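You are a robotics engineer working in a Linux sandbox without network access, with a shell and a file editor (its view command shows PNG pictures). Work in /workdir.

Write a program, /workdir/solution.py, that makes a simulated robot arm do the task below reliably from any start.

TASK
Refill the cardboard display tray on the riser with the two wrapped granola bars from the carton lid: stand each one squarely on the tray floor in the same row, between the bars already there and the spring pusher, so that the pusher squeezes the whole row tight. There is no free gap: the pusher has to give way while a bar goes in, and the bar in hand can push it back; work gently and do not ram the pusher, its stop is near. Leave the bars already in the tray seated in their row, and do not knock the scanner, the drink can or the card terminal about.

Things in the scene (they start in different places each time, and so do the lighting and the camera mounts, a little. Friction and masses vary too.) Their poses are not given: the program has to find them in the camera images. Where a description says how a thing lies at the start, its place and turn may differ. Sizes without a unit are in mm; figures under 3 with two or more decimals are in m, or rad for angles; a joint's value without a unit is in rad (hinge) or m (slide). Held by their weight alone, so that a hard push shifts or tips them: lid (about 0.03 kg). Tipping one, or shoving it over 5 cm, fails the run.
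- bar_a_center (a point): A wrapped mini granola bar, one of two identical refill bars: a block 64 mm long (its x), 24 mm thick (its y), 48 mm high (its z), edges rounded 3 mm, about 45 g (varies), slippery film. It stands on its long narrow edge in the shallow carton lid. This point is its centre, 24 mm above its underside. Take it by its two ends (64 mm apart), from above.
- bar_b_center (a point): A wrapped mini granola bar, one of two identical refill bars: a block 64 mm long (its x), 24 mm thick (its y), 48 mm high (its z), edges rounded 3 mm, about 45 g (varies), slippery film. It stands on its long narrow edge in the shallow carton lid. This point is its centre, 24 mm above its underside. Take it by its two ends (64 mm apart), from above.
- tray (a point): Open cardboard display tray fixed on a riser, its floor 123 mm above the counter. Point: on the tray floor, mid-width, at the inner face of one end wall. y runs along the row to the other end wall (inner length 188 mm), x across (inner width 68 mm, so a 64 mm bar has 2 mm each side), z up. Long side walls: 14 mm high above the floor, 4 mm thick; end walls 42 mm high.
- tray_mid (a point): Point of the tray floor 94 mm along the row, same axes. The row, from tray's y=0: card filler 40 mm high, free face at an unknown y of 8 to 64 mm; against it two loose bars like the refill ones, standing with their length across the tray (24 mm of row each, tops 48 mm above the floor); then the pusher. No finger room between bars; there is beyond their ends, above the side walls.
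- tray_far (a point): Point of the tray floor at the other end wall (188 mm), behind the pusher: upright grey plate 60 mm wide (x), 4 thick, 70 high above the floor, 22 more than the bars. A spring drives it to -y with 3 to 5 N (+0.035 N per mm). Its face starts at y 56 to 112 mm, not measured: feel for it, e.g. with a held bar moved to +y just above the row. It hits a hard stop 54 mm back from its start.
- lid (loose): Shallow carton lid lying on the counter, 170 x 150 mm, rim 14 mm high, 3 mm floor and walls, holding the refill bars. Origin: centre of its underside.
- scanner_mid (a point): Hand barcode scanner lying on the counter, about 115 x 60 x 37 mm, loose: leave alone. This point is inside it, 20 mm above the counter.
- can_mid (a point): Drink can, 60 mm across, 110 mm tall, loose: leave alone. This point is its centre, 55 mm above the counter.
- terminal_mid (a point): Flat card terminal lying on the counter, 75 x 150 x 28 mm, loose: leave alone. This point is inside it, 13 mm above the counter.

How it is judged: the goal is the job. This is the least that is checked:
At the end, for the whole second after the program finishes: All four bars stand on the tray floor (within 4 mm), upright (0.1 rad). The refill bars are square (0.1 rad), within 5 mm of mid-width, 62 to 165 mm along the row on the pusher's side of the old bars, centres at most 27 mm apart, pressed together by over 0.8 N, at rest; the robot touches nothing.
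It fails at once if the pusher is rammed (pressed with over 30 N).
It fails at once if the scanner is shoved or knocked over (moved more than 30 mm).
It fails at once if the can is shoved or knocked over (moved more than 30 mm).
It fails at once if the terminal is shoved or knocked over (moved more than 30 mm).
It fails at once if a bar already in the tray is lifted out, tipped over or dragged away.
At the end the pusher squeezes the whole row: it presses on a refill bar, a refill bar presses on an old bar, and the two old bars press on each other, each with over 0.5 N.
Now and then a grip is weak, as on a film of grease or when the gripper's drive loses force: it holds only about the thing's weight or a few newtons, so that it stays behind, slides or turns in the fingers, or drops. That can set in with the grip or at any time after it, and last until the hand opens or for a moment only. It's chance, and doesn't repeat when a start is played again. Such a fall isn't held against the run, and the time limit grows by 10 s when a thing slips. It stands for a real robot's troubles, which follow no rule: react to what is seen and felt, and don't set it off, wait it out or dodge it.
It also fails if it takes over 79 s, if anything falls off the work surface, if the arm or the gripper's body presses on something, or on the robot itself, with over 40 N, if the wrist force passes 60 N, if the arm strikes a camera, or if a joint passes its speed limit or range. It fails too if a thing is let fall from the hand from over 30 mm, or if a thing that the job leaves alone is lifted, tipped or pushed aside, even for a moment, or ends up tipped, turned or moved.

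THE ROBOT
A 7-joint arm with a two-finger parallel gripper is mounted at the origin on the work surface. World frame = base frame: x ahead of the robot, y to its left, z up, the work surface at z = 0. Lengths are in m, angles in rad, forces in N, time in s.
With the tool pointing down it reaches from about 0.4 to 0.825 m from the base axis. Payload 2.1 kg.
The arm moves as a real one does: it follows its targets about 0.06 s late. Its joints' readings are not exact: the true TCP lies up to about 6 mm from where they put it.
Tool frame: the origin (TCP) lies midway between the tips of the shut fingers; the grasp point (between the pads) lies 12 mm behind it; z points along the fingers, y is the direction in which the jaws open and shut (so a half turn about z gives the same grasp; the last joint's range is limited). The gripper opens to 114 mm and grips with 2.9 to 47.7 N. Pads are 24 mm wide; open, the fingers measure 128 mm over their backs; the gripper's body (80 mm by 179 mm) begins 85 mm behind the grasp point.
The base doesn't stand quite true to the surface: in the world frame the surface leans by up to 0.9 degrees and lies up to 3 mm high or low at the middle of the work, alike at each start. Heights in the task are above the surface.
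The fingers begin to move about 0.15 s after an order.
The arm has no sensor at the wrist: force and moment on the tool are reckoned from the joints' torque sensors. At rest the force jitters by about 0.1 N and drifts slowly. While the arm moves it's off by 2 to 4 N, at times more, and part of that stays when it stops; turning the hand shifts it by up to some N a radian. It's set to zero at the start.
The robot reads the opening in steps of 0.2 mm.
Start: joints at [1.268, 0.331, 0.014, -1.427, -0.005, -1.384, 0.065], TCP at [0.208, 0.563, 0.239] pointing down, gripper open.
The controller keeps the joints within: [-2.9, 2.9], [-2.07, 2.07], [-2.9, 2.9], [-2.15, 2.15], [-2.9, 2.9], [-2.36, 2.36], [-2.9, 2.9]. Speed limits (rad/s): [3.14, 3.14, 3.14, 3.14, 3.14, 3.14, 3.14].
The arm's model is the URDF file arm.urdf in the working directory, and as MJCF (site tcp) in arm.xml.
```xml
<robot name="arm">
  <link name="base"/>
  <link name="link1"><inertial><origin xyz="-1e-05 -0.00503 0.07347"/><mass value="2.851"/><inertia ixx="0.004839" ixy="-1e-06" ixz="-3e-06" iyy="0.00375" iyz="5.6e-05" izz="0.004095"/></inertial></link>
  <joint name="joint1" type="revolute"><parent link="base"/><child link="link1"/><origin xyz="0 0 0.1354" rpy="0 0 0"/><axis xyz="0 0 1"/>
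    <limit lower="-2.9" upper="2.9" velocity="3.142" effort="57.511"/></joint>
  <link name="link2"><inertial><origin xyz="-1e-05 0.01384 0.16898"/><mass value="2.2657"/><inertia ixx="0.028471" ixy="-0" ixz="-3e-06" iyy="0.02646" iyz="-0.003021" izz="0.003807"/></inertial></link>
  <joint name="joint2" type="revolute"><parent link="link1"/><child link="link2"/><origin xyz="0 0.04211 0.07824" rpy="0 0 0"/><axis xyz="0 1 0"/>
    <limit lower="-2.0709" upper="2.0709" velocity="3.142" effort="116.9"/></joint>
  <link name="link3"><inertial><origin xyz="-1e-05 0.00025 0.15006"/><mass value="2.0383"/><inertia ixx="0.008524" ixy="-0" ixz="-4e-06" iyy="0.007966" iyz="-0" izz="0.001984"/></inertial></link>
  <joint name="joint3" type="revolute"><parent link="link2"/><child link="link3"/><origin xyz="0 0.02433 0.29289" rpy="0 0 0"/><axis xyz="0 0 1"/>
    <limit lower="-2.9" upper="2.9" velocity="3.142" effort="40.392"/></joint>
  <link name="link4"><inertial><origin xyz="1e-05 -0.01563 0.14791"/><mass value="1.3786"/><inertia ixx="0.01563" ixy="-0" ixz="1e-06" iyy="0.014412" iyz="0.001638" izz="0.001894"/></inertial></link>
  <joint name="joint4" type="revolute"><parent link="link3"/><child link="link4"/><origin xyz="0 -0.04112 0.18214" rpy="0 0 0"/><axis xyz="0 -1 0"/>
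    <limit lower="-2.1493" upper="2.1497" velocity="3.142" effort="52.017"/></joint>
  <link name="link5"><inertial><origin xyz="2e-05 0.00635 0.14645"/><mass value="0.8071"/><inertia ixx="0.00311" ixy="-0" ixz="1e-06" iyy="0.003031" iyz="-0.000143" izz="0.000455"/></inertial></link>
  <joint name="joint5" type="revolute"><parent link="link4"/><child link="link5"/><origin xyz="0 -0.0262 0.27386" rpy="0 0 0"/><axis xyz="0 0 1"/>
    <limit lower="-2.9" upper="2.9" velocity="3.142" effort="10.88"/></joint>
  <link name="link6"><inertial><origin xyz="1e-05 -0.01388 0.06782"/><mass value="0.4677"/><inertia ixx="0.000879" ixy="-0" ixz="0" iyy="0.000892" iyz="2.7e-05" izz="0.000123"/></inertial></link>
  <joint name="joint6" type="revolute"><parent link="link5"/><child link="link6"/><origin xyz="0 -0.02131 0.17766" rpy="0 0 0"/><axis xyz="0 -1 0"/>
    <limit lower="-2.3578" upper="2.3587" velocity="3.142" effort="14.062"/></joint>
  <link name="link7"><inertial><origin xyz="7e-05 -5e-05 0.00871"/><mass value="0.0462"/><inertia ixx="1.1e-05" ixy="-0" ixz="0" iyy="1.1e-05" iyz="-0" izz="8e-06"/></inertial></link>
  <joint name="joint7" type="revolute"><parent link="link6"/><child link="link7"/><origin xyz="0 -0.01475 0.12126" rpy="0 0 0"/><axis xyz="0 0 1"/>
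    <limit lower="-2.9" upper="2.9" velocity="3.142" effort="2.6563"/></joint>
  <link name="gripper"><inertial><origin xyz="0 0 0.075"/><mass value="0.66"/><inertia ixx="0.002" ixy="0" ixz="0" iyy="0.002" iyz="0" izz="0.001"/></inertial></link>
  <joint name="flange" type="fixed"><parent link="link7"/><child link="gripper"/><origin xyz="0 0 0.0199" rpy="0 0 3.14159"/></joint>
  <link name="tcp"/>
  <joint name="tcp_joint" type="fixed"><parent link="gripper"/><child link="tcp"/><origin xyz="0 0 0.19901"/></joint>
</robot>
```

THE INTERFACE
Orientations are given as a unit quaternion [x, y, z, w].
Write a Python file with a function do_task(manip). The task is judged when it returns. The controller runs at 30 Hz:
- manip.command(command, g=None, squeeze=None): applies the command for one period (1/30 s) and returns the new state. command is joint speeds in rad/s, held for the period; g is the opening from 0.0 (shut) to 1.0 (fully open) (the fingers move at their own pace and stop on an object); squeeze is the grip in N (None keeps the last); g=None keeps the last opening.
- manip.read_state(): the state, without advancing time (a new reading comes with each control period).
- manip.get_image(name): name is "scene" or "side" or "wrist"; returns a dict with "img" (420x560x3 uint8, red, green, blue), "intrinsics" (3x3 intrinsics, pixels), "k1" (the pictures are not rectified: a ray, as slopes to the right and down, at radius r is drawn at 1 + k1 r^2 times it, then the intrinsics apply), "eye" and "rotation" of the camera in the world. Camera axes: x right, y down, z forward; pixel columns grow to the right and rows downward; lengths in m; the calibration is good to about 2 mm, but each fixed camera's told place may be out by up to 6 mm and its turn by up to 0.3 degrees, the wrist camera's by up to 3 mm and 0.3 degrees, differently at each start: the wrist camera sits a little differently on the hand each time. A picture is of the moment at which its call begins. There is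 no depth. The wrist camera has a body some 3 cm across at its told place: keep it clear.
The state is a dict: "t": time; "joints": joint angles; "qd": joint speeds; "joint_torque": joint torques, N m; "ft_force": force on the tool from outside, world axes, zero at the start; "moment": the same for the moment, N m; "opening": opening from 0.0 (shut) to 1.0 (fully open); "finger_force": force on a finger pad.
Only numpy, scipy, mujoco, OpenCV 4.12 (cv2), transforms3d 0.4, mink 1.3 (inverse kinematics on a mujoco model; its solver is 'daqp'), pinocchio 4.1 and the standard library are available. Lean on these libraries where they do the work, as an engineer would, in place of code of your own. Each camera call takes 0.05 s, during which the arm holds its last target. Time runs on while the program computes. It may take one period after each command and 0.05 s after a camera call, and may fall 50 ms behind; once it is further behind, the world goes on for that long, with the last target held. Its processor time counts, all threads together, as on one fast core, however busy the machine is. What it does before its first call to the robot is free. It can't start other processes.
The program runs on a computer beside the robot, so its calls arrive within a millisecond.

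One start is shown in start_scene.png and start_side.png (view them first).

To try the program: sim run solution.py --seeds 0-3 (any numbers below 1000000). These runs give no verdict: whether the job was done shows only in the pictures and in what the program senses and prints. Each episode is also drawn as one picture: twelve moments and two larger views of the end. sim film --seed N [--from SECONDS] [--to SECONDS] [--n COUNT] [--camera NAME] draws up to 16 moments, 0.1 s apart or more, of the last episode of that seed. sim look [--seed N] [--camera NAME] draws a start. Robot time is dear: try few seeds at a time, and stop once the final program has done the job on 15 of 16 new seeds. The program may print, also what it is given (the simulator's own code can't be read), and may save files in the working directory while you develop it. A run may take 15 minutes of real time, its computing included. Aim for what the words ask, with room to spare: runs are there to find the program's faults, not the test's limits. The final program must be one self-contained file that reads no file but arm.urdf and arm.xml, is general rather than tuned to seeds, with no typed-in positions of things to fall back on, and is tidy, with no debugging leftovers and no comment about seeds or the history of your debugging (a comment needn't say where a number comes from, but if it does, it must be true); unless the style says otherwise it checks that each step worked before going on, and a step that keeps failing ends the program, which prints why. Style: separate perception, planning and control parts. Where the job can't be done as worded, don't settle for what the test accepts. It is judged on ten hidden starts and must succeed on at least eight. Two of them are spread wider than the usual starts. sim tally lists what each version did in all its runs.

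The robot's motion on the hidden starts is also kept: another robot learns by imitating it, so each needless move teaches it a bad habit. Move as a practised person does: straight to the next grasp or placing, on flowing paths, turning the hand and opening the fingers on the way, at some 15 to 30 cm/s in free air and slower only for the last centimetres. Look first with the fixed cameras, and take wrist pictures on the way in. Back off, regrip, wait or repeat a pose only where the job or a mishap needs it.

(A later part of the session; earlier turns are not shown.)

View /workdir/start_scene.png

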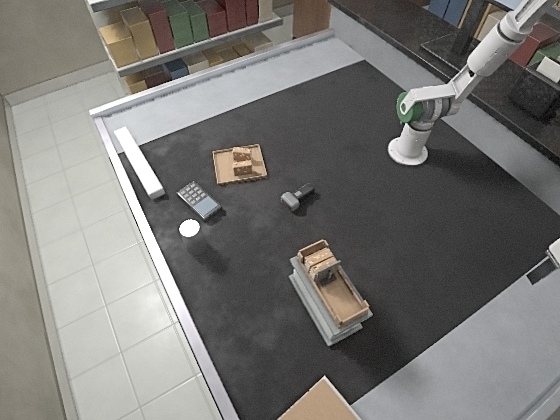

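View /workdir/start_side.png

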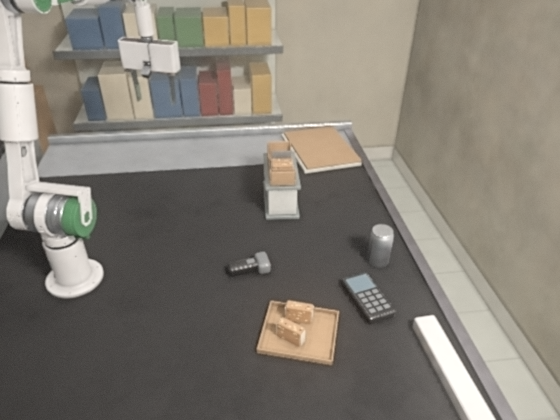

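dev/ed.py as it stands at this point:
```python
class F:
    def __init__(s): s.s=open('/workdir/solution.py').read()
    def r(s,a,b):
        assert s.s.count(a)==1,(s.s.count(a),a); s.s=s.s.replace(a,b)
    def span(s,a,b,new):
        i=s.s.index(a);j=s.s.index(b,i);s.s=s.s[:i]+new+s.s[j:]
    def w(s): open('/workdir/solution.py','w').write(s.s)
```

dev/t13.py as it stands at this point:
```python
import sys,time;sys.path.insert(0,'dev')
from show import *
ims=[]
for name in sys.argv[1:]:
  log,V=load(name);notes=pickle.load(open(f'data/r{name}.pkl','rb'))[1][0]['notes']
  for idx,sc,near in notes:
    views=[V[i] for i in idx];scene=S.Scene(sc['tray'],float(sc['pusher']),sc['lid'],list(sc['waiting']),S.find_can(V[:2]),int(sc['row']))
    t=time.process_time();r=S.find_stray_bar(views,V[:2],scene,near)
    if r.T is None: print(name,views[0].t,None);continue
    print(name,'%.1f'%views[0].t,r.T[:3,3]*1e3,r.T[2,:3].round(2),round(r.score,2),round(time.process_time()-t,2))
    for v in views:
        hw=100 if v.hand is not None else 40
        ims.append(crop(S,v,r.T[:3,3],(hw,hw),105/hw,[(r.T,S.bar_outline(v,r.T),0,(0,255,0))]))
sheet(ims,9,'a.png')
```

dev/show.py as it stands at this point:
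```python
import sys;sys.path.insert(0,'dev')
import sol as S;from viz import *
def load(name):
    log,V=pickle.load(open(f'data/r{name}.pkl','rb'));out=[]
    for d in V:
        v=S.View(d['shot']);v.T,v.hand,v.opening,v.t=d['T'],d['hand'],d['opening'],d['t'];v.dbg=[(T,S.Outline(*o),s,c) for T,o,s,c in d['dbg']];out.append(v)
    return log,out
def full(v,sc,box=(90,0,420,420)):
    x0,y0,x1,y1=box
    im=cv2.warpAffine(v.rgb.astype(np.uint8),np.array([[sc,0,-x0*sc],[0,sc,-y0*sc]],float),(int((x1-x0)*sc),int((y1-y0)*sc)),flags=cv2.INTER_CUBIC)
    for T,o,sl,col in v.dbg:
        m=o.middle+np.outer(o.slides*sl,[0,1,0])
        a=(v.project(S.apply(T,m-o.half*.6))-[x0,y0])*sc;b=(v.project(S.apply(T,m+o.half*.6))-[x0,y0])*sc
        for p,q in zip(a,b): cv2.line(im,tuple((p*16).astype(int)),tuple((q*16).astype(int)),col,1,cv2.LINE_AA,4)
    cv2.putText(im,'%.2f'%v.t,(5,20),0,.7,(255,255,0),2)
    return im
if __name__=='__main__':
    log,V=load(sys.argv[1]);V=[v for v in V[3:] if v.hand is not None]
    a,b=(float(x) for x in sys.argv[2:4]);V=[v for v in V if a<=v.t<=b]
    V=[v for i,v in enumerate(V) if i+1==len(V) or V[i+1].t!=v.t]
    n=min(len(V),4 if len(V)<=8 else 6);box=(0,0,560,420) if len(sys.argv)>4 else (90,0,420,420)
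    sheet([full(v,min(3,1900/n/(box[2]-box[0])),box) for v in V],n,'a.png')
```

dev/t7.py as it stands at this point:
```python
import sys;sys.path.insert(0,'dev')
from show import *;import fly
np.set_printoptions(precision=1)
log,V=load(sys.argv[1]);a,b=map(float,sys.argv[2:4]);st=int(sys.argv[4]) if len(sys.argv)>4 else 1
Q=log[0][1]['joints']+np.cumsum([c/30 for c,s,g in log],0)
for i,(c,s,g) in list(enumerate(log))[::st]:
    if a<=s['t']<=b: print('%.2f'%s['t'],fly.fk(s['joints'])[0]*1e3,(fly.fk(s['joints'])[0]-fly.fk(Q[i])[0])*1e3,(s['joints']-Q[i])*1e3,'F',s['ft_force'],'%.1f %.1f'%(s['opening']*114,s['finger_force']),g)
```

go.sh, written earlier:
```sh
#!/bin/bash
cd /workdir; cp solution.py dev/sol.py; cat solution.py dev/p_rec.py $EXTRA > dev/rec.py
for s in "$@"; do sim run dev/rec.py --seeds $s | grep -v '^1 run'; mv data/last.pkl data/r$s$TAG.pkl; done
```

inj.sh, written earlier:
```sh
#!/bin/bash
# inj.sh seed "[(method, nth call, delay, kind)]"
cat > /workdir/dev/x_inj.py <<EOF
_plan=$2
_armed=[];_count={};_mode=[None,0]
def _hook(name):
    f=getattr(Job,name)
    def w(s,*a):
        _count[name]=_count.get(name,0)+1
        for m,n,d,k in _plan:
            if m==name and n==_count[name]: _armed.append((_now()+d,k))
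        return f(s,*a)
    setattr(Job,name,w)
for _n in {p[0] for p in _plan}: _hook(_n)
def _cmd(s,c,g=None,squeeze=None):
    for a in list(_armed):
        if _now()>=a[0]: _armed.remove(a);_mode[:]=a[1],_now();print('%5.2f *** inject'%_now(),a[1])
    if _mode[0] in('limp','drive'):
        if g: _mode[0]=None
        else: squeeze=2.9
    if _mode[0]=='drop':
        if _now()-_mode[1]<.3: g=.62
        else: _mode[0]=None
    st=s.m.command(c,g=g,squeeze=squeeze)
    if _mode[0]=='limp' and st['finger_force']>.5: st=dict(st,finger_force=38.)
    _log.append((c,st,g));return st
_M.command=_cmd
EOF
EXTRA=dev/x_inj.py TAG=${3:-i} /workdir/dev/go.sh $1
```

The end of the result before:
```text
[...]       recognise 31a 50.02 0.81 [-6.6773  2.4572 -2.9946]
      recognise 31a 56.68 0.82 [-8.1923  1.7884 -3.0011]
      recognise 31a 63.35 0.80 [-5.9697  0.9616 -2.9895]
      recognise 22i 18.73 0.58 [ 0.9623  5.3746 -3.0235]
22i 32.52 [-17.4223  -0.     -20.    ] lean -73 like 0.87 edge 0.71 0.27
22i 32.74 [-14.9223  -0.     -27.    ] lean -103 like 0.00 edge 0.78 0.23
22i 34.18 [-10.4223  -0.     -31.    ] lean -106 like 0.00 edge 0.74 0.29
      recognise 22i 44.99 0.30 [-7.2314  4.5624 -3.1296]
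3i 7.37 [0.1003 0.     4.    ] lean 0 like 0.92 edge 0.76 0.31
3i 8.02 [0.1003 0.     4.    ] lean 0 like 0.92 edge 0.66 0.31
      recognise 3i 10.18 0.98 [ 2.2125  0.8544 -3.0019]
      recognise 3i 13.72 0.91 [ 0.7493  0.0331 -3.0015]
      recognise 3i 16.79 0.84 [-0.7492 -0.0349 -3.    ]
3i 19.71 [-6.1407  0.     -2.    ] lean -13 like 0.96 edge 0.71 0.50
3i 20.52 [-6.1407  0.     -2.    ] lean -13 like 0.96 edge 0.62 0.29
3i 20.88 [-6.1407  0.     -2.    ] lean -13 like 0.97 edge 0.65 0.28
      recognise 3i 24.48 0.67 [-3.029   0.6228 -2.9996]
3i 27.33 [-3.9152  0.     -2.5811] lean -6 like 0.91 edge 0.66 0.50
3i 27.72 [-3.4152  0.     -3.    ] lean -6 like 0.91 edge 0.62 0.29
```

```bash
cd /workdir && cat > dev/e3.py <<'EOF'
import sys;sys.path.insert(0,'dev')
from ed import F
f=F()
f.r("(0.009, 0.009), 0.75 * MM","(0.014, 0.014), MM")
f.r('''    tray = [(0, y, BAR[2]) for y in np.arange(scene.pusher - 0.025, start - 0.02, -step)]
''','''    tray = [(0, y, BAR[2]) for y in np.linspace(start + 0.018, scene.pusher - 0.028, scene.row - 1)]
''')
f.w()
EOF
python dev/e3.py; dev/go.sh; python dev/t13.py 32b 12 22i 31a 3i; sim film --seed 32 --from 11 --to 14 --n 12 --camera scene
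```

View /workdir/pics/a.png

```text
32b 14.6 [515.7446 301.8708 189.3072] [0. 0. 1.] 0.87 0.96
32b 20.1 [516.7446 302.8708 189.3072] [0. 0. 1.] 0.87 0.95
32b 25.0 [513.7446 301.8708 189.3072] [0. 0. 1.] 0.97 0.74
32b 33.1 [517.5229 301.7528 177.2446] [0. 1. 0.] 1.12 0.94
12 19.9 [567.3256 234.0148 188.9331] [0. 0. 1.] 0.9 0.95
12 31.9 [565.0374 216.0162 177.0369] [0. 1. 0.] 1.08 0.96
12 38.9 [566.0374 232.0162 177.0369] [0. 1. 0.] 1.05 1.05
12 45.4 [568.0374 234.0162 177.0369] [0. 1. 0.] 1.03 0.99
12 52.2 [564.8759 220.7569 177.0369] [0. 1. 0.] 1.06 0.98
12 61.2 [570.0386 230.9422 191.6745] [ 0.   -0.42  0.91] 0.99 1.09
22i 8.2 [435.1399 -65.4537   9.7929] [0. 1. 0.] 0.77 1.81
22i 37.0 [553.4645 193.0955 176.6895] [0. 1. 0.] 0.99 0.94
22i 45.9 [554.0135 193.792  188.8264] [0. 0. 1.] 0.97 0.94
31a 27.6 [470.6257 262.1261 189.0259] [0. 0. 1.] 1.02 0.89
3i 30.9 [568.4422 250.344  189.0978] [0. 0. 1.] 1.05 0.62
3i 34.1 None
picture: /workdir/pics/part_3_32.png
```

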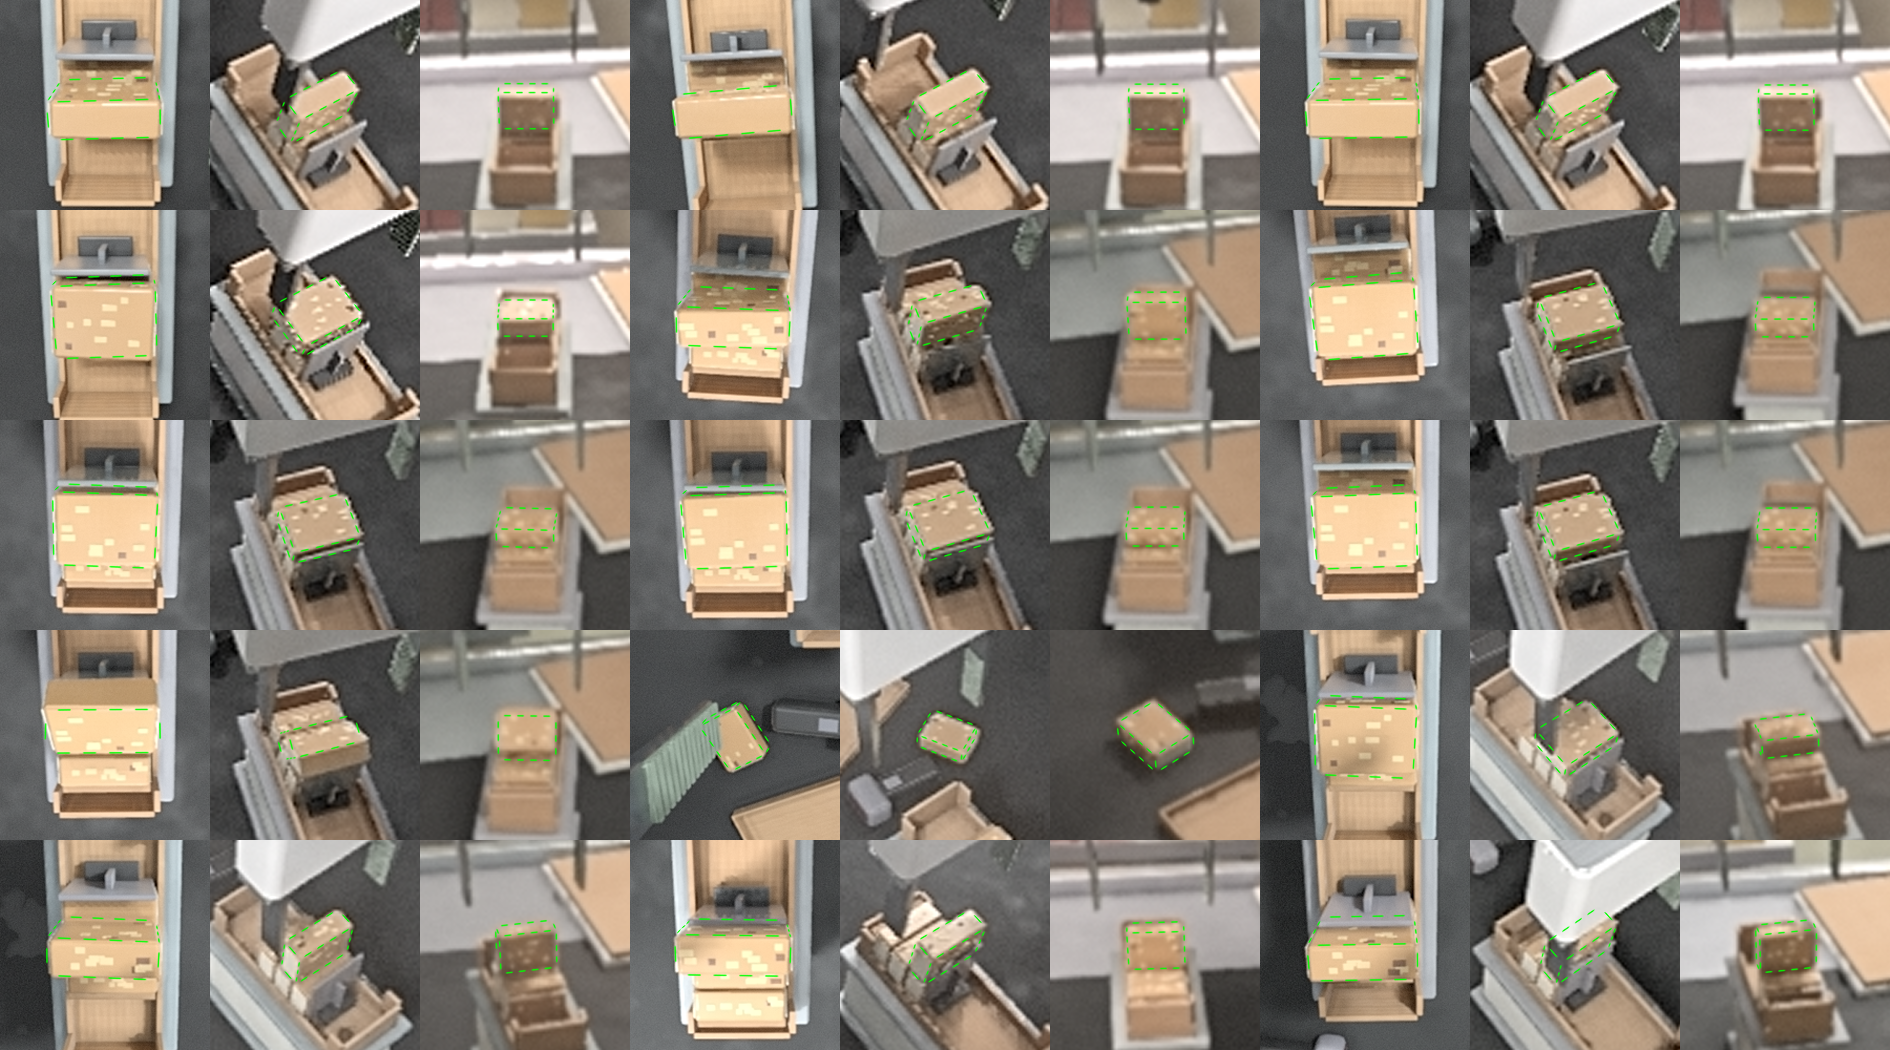

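```bash
cd /workdir && dev/inj.sh 36 "[('lower_into_gap',1,0.5,'drop'),('carry',2,0.15,'drive'),('open_gap',2,0.0,'limp')]"
```

```text
seed 36: ran (45.81 s, 2.27 s of it while the program computed)
  peaks (forces smoothed over 0.04 s; joint_speed as a share of its limit): {'wrist_N': 12.8, 'joint_speed': 0.63}
  printed:
     3.68   refine_bar [ 565.246 -127.823   25.291] d [-1.191 -0.762] 0.58
     4.97   held [ 0.262  0.    -3.225] lean 0.0 yaw 0.0 roll 0.0 exp [ 0.012 -0.286 -3.225] open 64.4
      5.2 s: the grip has gone weak
     5.32     like 0.86 at 1.75
     5.32   follow [0.262 0.    0.775] lean 0.0 yaw 0.0 roll 0.0
     6.79   lower False [ 151.147 -306.289 -128.035] held [0.262 0.    0.775] open 64.2
     7.42   recognise (array([ 0.,  0., -0.]), (array([0.951], dtype=float32), np.float64(0.9967273253173559)))
     8.21   held [ 0.246 -0.    -2.198] lean 0.0 yaw -0.6 roll 0.1 exp [-0.004 -0.482 -2.198] open 64.2
     8.36 *** inject drive
      8.4 s: the grip has gone weak
     8.56     like 0.98 at -0.25
     9.34   lower True [ 152.365 -306.44  -120.876] held [ 0.246 -0.    -2.198] open 64.6
     9.94   recognise (array([ 0., -0., -0.]), (array([0.925], dtype=float32), np.float64(0.9987073066066402)))
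    10.69   held [-0.358 -0.    -2.247] lean -0.0 yaw -0.0 roll 0.1 exp [-0.108 -0.881 -2.247] open 64.2
    12.24   fit_tray [429.53   89.938 121.291] 85.47 pusher 83.0 (exp 83.0) sup 0.88
    12.24     like 0.91 at 0.00
    13.09     like 0.90 at 0.00
    13.09   fit_tray [428.835  89.209 119.916] 85.40 pusher 85.6 (exp 83.0) sup 0.81
    14.01     like 0.87 at 0.00
    14.49     like 0.87 at 0.00
    14.49   fit_tray [428.779  89.198 118.687] 85.52 pusher 112.3 (exp 113.4) sup 0.72
    14.91     like 0.87 at 0.00
    14.99 *** inject drop
    16.19   lower False [ 0.716  2.285 -4.893] held [-0.358 -0.    -2.247] open 64.2
     16.2 s: the bar didn't reach the tray floor
    16.32     like 0.00 at -8.00
    16.32   follow [-20.858  -0.    -24.   ] lean -20.0 yaw -0.0 roll 0.1
    18.57     like 0.13 at 0.00
    18.57   follow [ -1.358  -0.    -21.   ] lean 3.0 yaw 0.0 roll 0.1
    18.57   fit_tray [428.66   88.937 119.916] 85.47 pusher 84.8 (exp 85.6) sup 0.89
    18.57   fit_tray [428.665  89.013 119.529] 85.47 pusher 84.6 (exp 84.8) sup 0.89
    20.36   lower True [ -0.304 -39.926  48.023] held [ -1.358  -0.    -21.   ] open 64.2
    21.12   recognise (array([ 0., -2.,  0.]), (array([0.87], dtype=float32), np.float64(0.9858261092098437)))
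    21.89   held [-1.556  0.    -1.804] lean -0.1 yaw 0.4 roll 0.2 exp [-1.056 -1.137 -1.803] open 64.2
    22.38     like 0.93 at 0.00
    22.38 *** inject limp
    22.82     like 0.92 at 0.00
    22.82   fit_tray [428.736  89.297 119.61 ] 85.39 pusher 85.4 (exp 84.6) sup 0.78
    23.71     like 0.37 at 0.25
    24.59     like 0.41 at 3.50
     24.6 s: the bar has moved in the fingers
    24.77     like 0.44 at 3.50
    24.77   follow [-17.056   0.    -12.   ] lean -53.1 yaw 0.1 roll 0.5
    26.14     like 0.91 at 0.25
    26.14   fit_tray [428.454  88.995 119.61 ] 85.36 pusher 86.1 (exp 85.4) sup 0.73
    26.14   fit_tray [428.486  89.058 119.115] 85.38 pusher 85.8 (exp 86.1) sup 0.76
    27.93   lower True [  0.796 -40.674  50.218] held [-17.056   0.    -12.   ] open 64.4
    29.12   recognise (array([-1.,  0.,  0.]), (array([0.818], dtype=float32), np.float64(0.9975875759686275)))
    29.91   held [-3.507  0.    -2.385] lean -0.0 yaw -0.8 roll 0.2 exp [-2.757 -0.297 -2.385] open 64.2
    30.39     like 0.91 at 0.00
    30.84     like 0.86 at 0.00
    30.84   fit_tray [428.758  89.263 119.532] 85.41 pusher 85.4 (exp 85.8) sup 0.82
    31.73     like 0.89 at 0.00
    32.17     like 0.86 at 0.00
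    32.17   fit_tray [428.819  89.19  118.767] 85.53 pusher 111.9 (exp 112.8) sup 0.81
    32.59     like 0.92 at 0.00
    33.64   lower True [ 0.053  3.837 -0.876] held [-3.507  0.    -2.385] open 64.2
    34.51   fit_tray [429.189  89.325 115.174] 85.55 pusher 107.8 (exp 109.4) sup 0.77
     34.5 s: 3 bars stand in the row
    36.42   refine_bar [ 546.504 -189.341   24.382] d [ 0.562 -0.429] 0.64
    37.71   held [-0.589  0.    -2.931] lean 0.0 yaw -0.4 roll 0.0 exp [ 0.161 -0.215 -2.931] open 64.2
    39.39     like 0.92 at -0.25
    40.44     like 0.91 at -0.25
    40.44   fit_tray [428.55   89.098 119.087] 85.37 pusher 109.5 (exp 109.4) sup 0.84
    41.33     like 0.90 at -0.25
    41.81     like 0.90 at -0.25
    41.81   fit_tray [428.411  88.398 117.753] 85.40 pusher 136.8 (exp 135.6) sup 0.88
    42.23     like 0.89 at -0.25
    43.24   lower True [-0.55   2.712 -0.334] held [-0.589  0.    -2.931] open 64.2
    44.11   fit_tray [428.776  89.213 114.939] 85.40 pusher 132.2 (exp 133.5) sup 0.89
     44.1 s: 4 bars stand in the row
seed 36 drawn, picture: /workdir/pics/film_59_36.png
```

```bash
cd /workdir && python dev/show.py 36i 14.8 30; python dev/t7.py 36i 4.9 7 3;  python dev/t7.py 36i 22.8 24.8 2
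```

View /workdir/pics/a.png

```text
4.97 [ 565.5 -127.9   22.1] [ 0.5 -3.3 -0.2] [ 0.9  1.2 -4.2  0.6 -4.2  3.3 -0.2] F [-0.4  0.3 -0.3] 64.4 37.8 0.0
5.12 [ 565.5 -127.9   22. ] [ 0.6 -3.3 -1.5] [ 0.8  3.2 -4.1  0.2 -4.2  5.4 -0.1] F [-0.6  0.4  0.8] 64.4 37.8 0.0
5.22 [ 564.5 -127.6   23.5] [-0.4 -3.  -4.5] [ 0.7  6.5 -3.9 -2.7 -4.   9.4  2.1] F [-1.3  1.  -0.7] 64.2 3.9 0.0
5.32 [ 563.  -127.5   26.5] [-2.4 -2.8 -2.8] [ 0.7  3.1 -4.1 -3.8 -4.1  3.6  1.8] F [0.1 0.4 0.4] 64.2 3.2 0.0
5.79 [ 565.4 -127.9   29.6] [-0.2 -3.1 -0.7] [ 0.7  0.9 -3.9 -1.2 -4.2  4.1 -0.4] F [-0.8  0.6 -1.7] 64.2 3.2 0.0
5.89 [ 565.6 -128.    31.1] [ 0.  -3.1 -0.9] [ 0.8  1.4 -3.9 -1.1 -4.2  4.9 -1.1] F [-0.8  1.2 -1.7] 64.2 3.2 0.0
5.99 [ 565.8 -128.2   32.6] [ 0.5 -3.3  0.7] [ 0.6 -0.5 -3.9  0.3 -4.3  2.7 -1.2] F [-0.1  1.4 -1.8] 64.2 3.2 0.0
6.09 [ 565.9 -128.2   32.5] [ 0.8 -3.4  2.6] [ 0.6 -2.7 -3.9  1.9 -4.4 -0.3 -0.9] F [-0.5  1.5 -1. ] 64.2 3.2 0.0
6.19 [ 567.4 -128.5   32.4] [ 2.6 -3.7  5.1] [ 0.6 -5.6 -3.9  4.2 -4.4 -0.4 -0.7] F [0.  1.5 0.6] 64.2 3.2 0.0
6.29 [ 567.9 -128.5   29.9] [ 3.8 -3.8  5.6] [ 0.5 -5.7 -3.8  5.3 -4.4  0.8 -0.6] F [0.9 2.  0.4] 64.2 3.2 0.0
6.39 [ 567.9 -128.5   25.9] [ 4.7 -3.9  4.2] [ 0.5 -4.2 -3.7  4.  -4.4  6.4 -0.6] F [-0.5  1.1  0.1] 64.2 3.2 0.0
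6.49 [ 566.  -128.1   22.5] [ 3.3 -3.6  2.9] [ 0.5 -2.8 -3.6  2.6 -4.4  5.5 -0.5] F [-1.4  0.7  0.6] 64.2 3.2 0.0
6.59 [ 564.6 -128.    19.9] [ 1.9 -3.5  1.8] [ 0.5 -1.8 -3.6  1.5 -4.4  4.1 -0.5] F [-0.4  0.9 -0.4] 64.2 3.2 0.0
6.69 [ 564.  -127.9   18.3] [ 1.1 -3.3  0.8] [ 0.4 -0.5 -3.6  0.6 -4.4  3.9 -0.4] F [0.1 1.3 0.8] 64.2 3.2 0.0
6.79 [ 563.9 -127.9   18. ] [ 0.6 -3.3  0.2] [ 0.4  0.2 -3.6  0.1 -4.4  3.8 -0.4] F [-0.2  1.   0.9] 64.2 3.2 0.0
6.89 [ 563.9 -127.9   18. ] [ 0.2 -3.2 -0.1] [ 0.4  0.6 -3.6 -0.1 -4.4  3.4 -0.4] F [-0.3  0.8  1. ] 64.2 3.2 0.7719298245614035
6.99 [ 563.9 -127.9   18. ] [-0.1 -3.1 -0.5] [ 0.4  1.1 -3.6 -0.4 -4.4  2.9 -0.4] F [-0.3  0.8  0.7] 67.2 0.0 0.7719298245614035
22.82 [435.7 139.7 212.9] [ 5.1 -8.5  7.4] [ -6.4  -7.4 -11.6   8.9  -5.   -4.7  -4.3] F [-0.5  0.3 -0.5] 64.4 38.0 0.0
22.94 [432.3 146.7 206.2] [ 1.8 -3.2  3.8] [-2.7 -3.8 -2.   4.4 -4.8 -4.4 -2.8] F [-0.3  1.8  0.3] 64.4 38.0 0.0
23.01 [431.5 149.8 203.4] [ 0.6 -1.4  2.6] [-0.4 -3.2 -0.3  2.3 -3.9 -3.5 -3.8] F [-0.5  0.1 -1. ] 64.4 38.0 0.0
23.07 [432.2 150.3 201.5] [ 0.8 -3.   2.2] [-3.2 -3.4 -0.6  1.1 -4.1 -2.7 -5.8] F [-0.7  0.7 -0.3] 64.4 38.0 0.0
23.14 [433.3 151.3 199.7] [ 1.5 -5.2  2.2] [-5.9 -3.8 -2.9  0.7 -4.  -2.1 -6.8] F [ 0.7  0.2 -1.3] 64.4 38.0 0.0
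23.21 [434.1 152.5 197.8] [ 1.9 -7.3  1.9] [-5.9 -3.5 -7.4  0.3 -4.  -1.5 -6.4] F [ 0.7  0.7 -0.3] 64.4 38.0 0.0
23.27 [434.5 155.4 196. ] [ 2.1 -7.7  1.1] [-5.4 -2.7 -8.8 -0.7 -4.3  0.3 -5. ] F [ 0.8  0.9 -0.8] 64.4 38.0 0.0
23.34 [434.1 159.2 194.6] [ 1.5 -6.9 -0.1] [-4.6 -1.9 -7.2 -2.8 -4.5  1.9 -4.2] F [ 0.7 -0.4 -1.3] 64.4 38.0 0.0
23.41 [433.  163.4 193.5] [ 0.2 -5.5 -1.3] [-4.1 -1.7 -3.8 -5.4 -4.3  2.6 -4.1] F [ 0.6 -0.2 -0.4] 64.4 38.0 0.0
23.48 [432.7 166.2 193.1] [-0.3 -5.4 -1.7] [ -3.1  -1.8  -1.1  -6.6  -8.6   2.3 -11.1] F [ 1.4 -1.1 -1. ] 64.4 38.0 0.0
23.54 [433.5 166.9 193.3] [ 0.3 -7.2 -1.5] [ -3.5  -1.8  -4.4  -6.4  -9.3   2.  -10.1] F [-0.3 -1.  -1.7] 64.2 38.0 0.0
23.61 [435.3 166.8 193.9] [  1.9 -10.   -0.9] [ -4.3  -1.9  -7.8  -5.5 -13.1   2.4  -9.1] F [ 0.7 -2.  -1.4] 64.2 38.0 0.0
23.68 [435.7 170.4 194.4] [ 2.1 -9.1 -0.4] [ -4.3  -2.1  -7.7  -4.3 -11.    2.1  -8.1] F [-0.3 -1.8 -0.1] 64.2 38.0 0.0
23.79 [436.1 176.2 194.8] [ 2.3 -6.  -0. ] [-2.4 -1.3 -5.7 -2.2 -8.   3.  -5. ] F [-0.2 -0.8  0.2] 64.2 38.0 0.0
23.86 [436.2 178.3 194.9] [ 2.3 -6.5  0.1] [-3.7 -2.  -5.8 -2.8 -7.4  3.  -5.6] F [-0.9 -1.  -0.4] 64.2 38.0 0.0
23.93 [436.4 181.7 195. ] [ 2.3 -5.7  0.2] [-3.7 -2.1 -5.  -2.5 -6.3  3.4 -5.4] F [-0.8 -1.7 -0.1] 64.2 38.0 0.0
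23.99 [436.6 185.1 195.1] [ 2.3 -5.   0.2] [-3.4 -2.  -4.3 -2.3 -5.8  3.9 -5.1] F [-0.1 -1.4  0.4] 64.2 38.0 0.0
24.06 [436.7 188.2 195.2] [ 2.3 -4.   0.3] [-2.7 -1.7 -3.5 -1.8 -5.2  4.1 -4.3] F [-0.7 -2.   0.3] 64.2 38.0 0.0
24.12 [436.8 190.6 195.3] [ 2.2 -2.7  0.3] [-1.3 -1.  -2.8 -0.9 -4.7  4.  -2.8] F [-0.3 -2.2  0.2] 64.2 38.0 0.0
24.19 [435.9 194.2 195.1] [1.3 0.8 0.1] [-0.2 -0.3 -2.2  0.1  3.7  5.  -1.1] F [-0.5  1.1 -0.2] 64.2 38.0 0.0
24.26 [435.2 195.2 195.1] [0.5 2.3 0. ] [ 0.6 -0.   1.7  0.2  2.2  3.6 -0.4] F [-0.2 -0.3  0.3] 64.2 38.0 0.0
24.32 [435.2 195.3 195.1] [0.2 3.  0. ] [ 0.7 -0.   3.6  0.2  1.4  3.3  0. ] F [-0.8 -0.2  0. ] 64.2 38.0 0.0
24.39 [435.5 195.  195.1] [ 0.3  3.4 -0.1] [0.9 0.1 4.7 0.1 0.7 3.7 0.2] F [-0.9 -0.1 -0.5] 64.2 38.0 0.0
24.46 [435.7 194.3 195.1] [ 0.2  3.3 -0.1] [ 2.7  0.1  3.5 -0.  -0.4  3.9  0.3] F [-0.2 -0.1 -1.4] 64.2 38.0 0.0
24.52 [435.9 193.2 195.2] [ 0.2  2.8 -0.1] [ 3.9  0.1  2.1 -0.1 -1.4  3.6  0.5] F [-0.4 -0.2 -1.5] 64.2 38.0 0.0
24.59 [436.5 191.6 195.3] [ 0.6  1.5 -0.1] [ 3.7  0.1  0.3 -0.3 -2.6  3.4  0.7] F [ 0.   0.  -0.4] 64.2 38.0 0.0
24.71 [437.4 189.1 195.3] [ 1.4 -1.  -0.1] [ 1.   0.1 -1.8 -0.4 -3.6  3.2  0.3] F [-0.6  0.6 -0.1] 64.2 38.0 0.0
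24.77 [437.7 188.2 195.4] [ 1.9 -2.3  0.1] [ 0.3 -0.  -3.7 -0.2 -4.2  3.   0.2] F [-0.4  1.3 -1.4] 64.2 38.0 0.0
```

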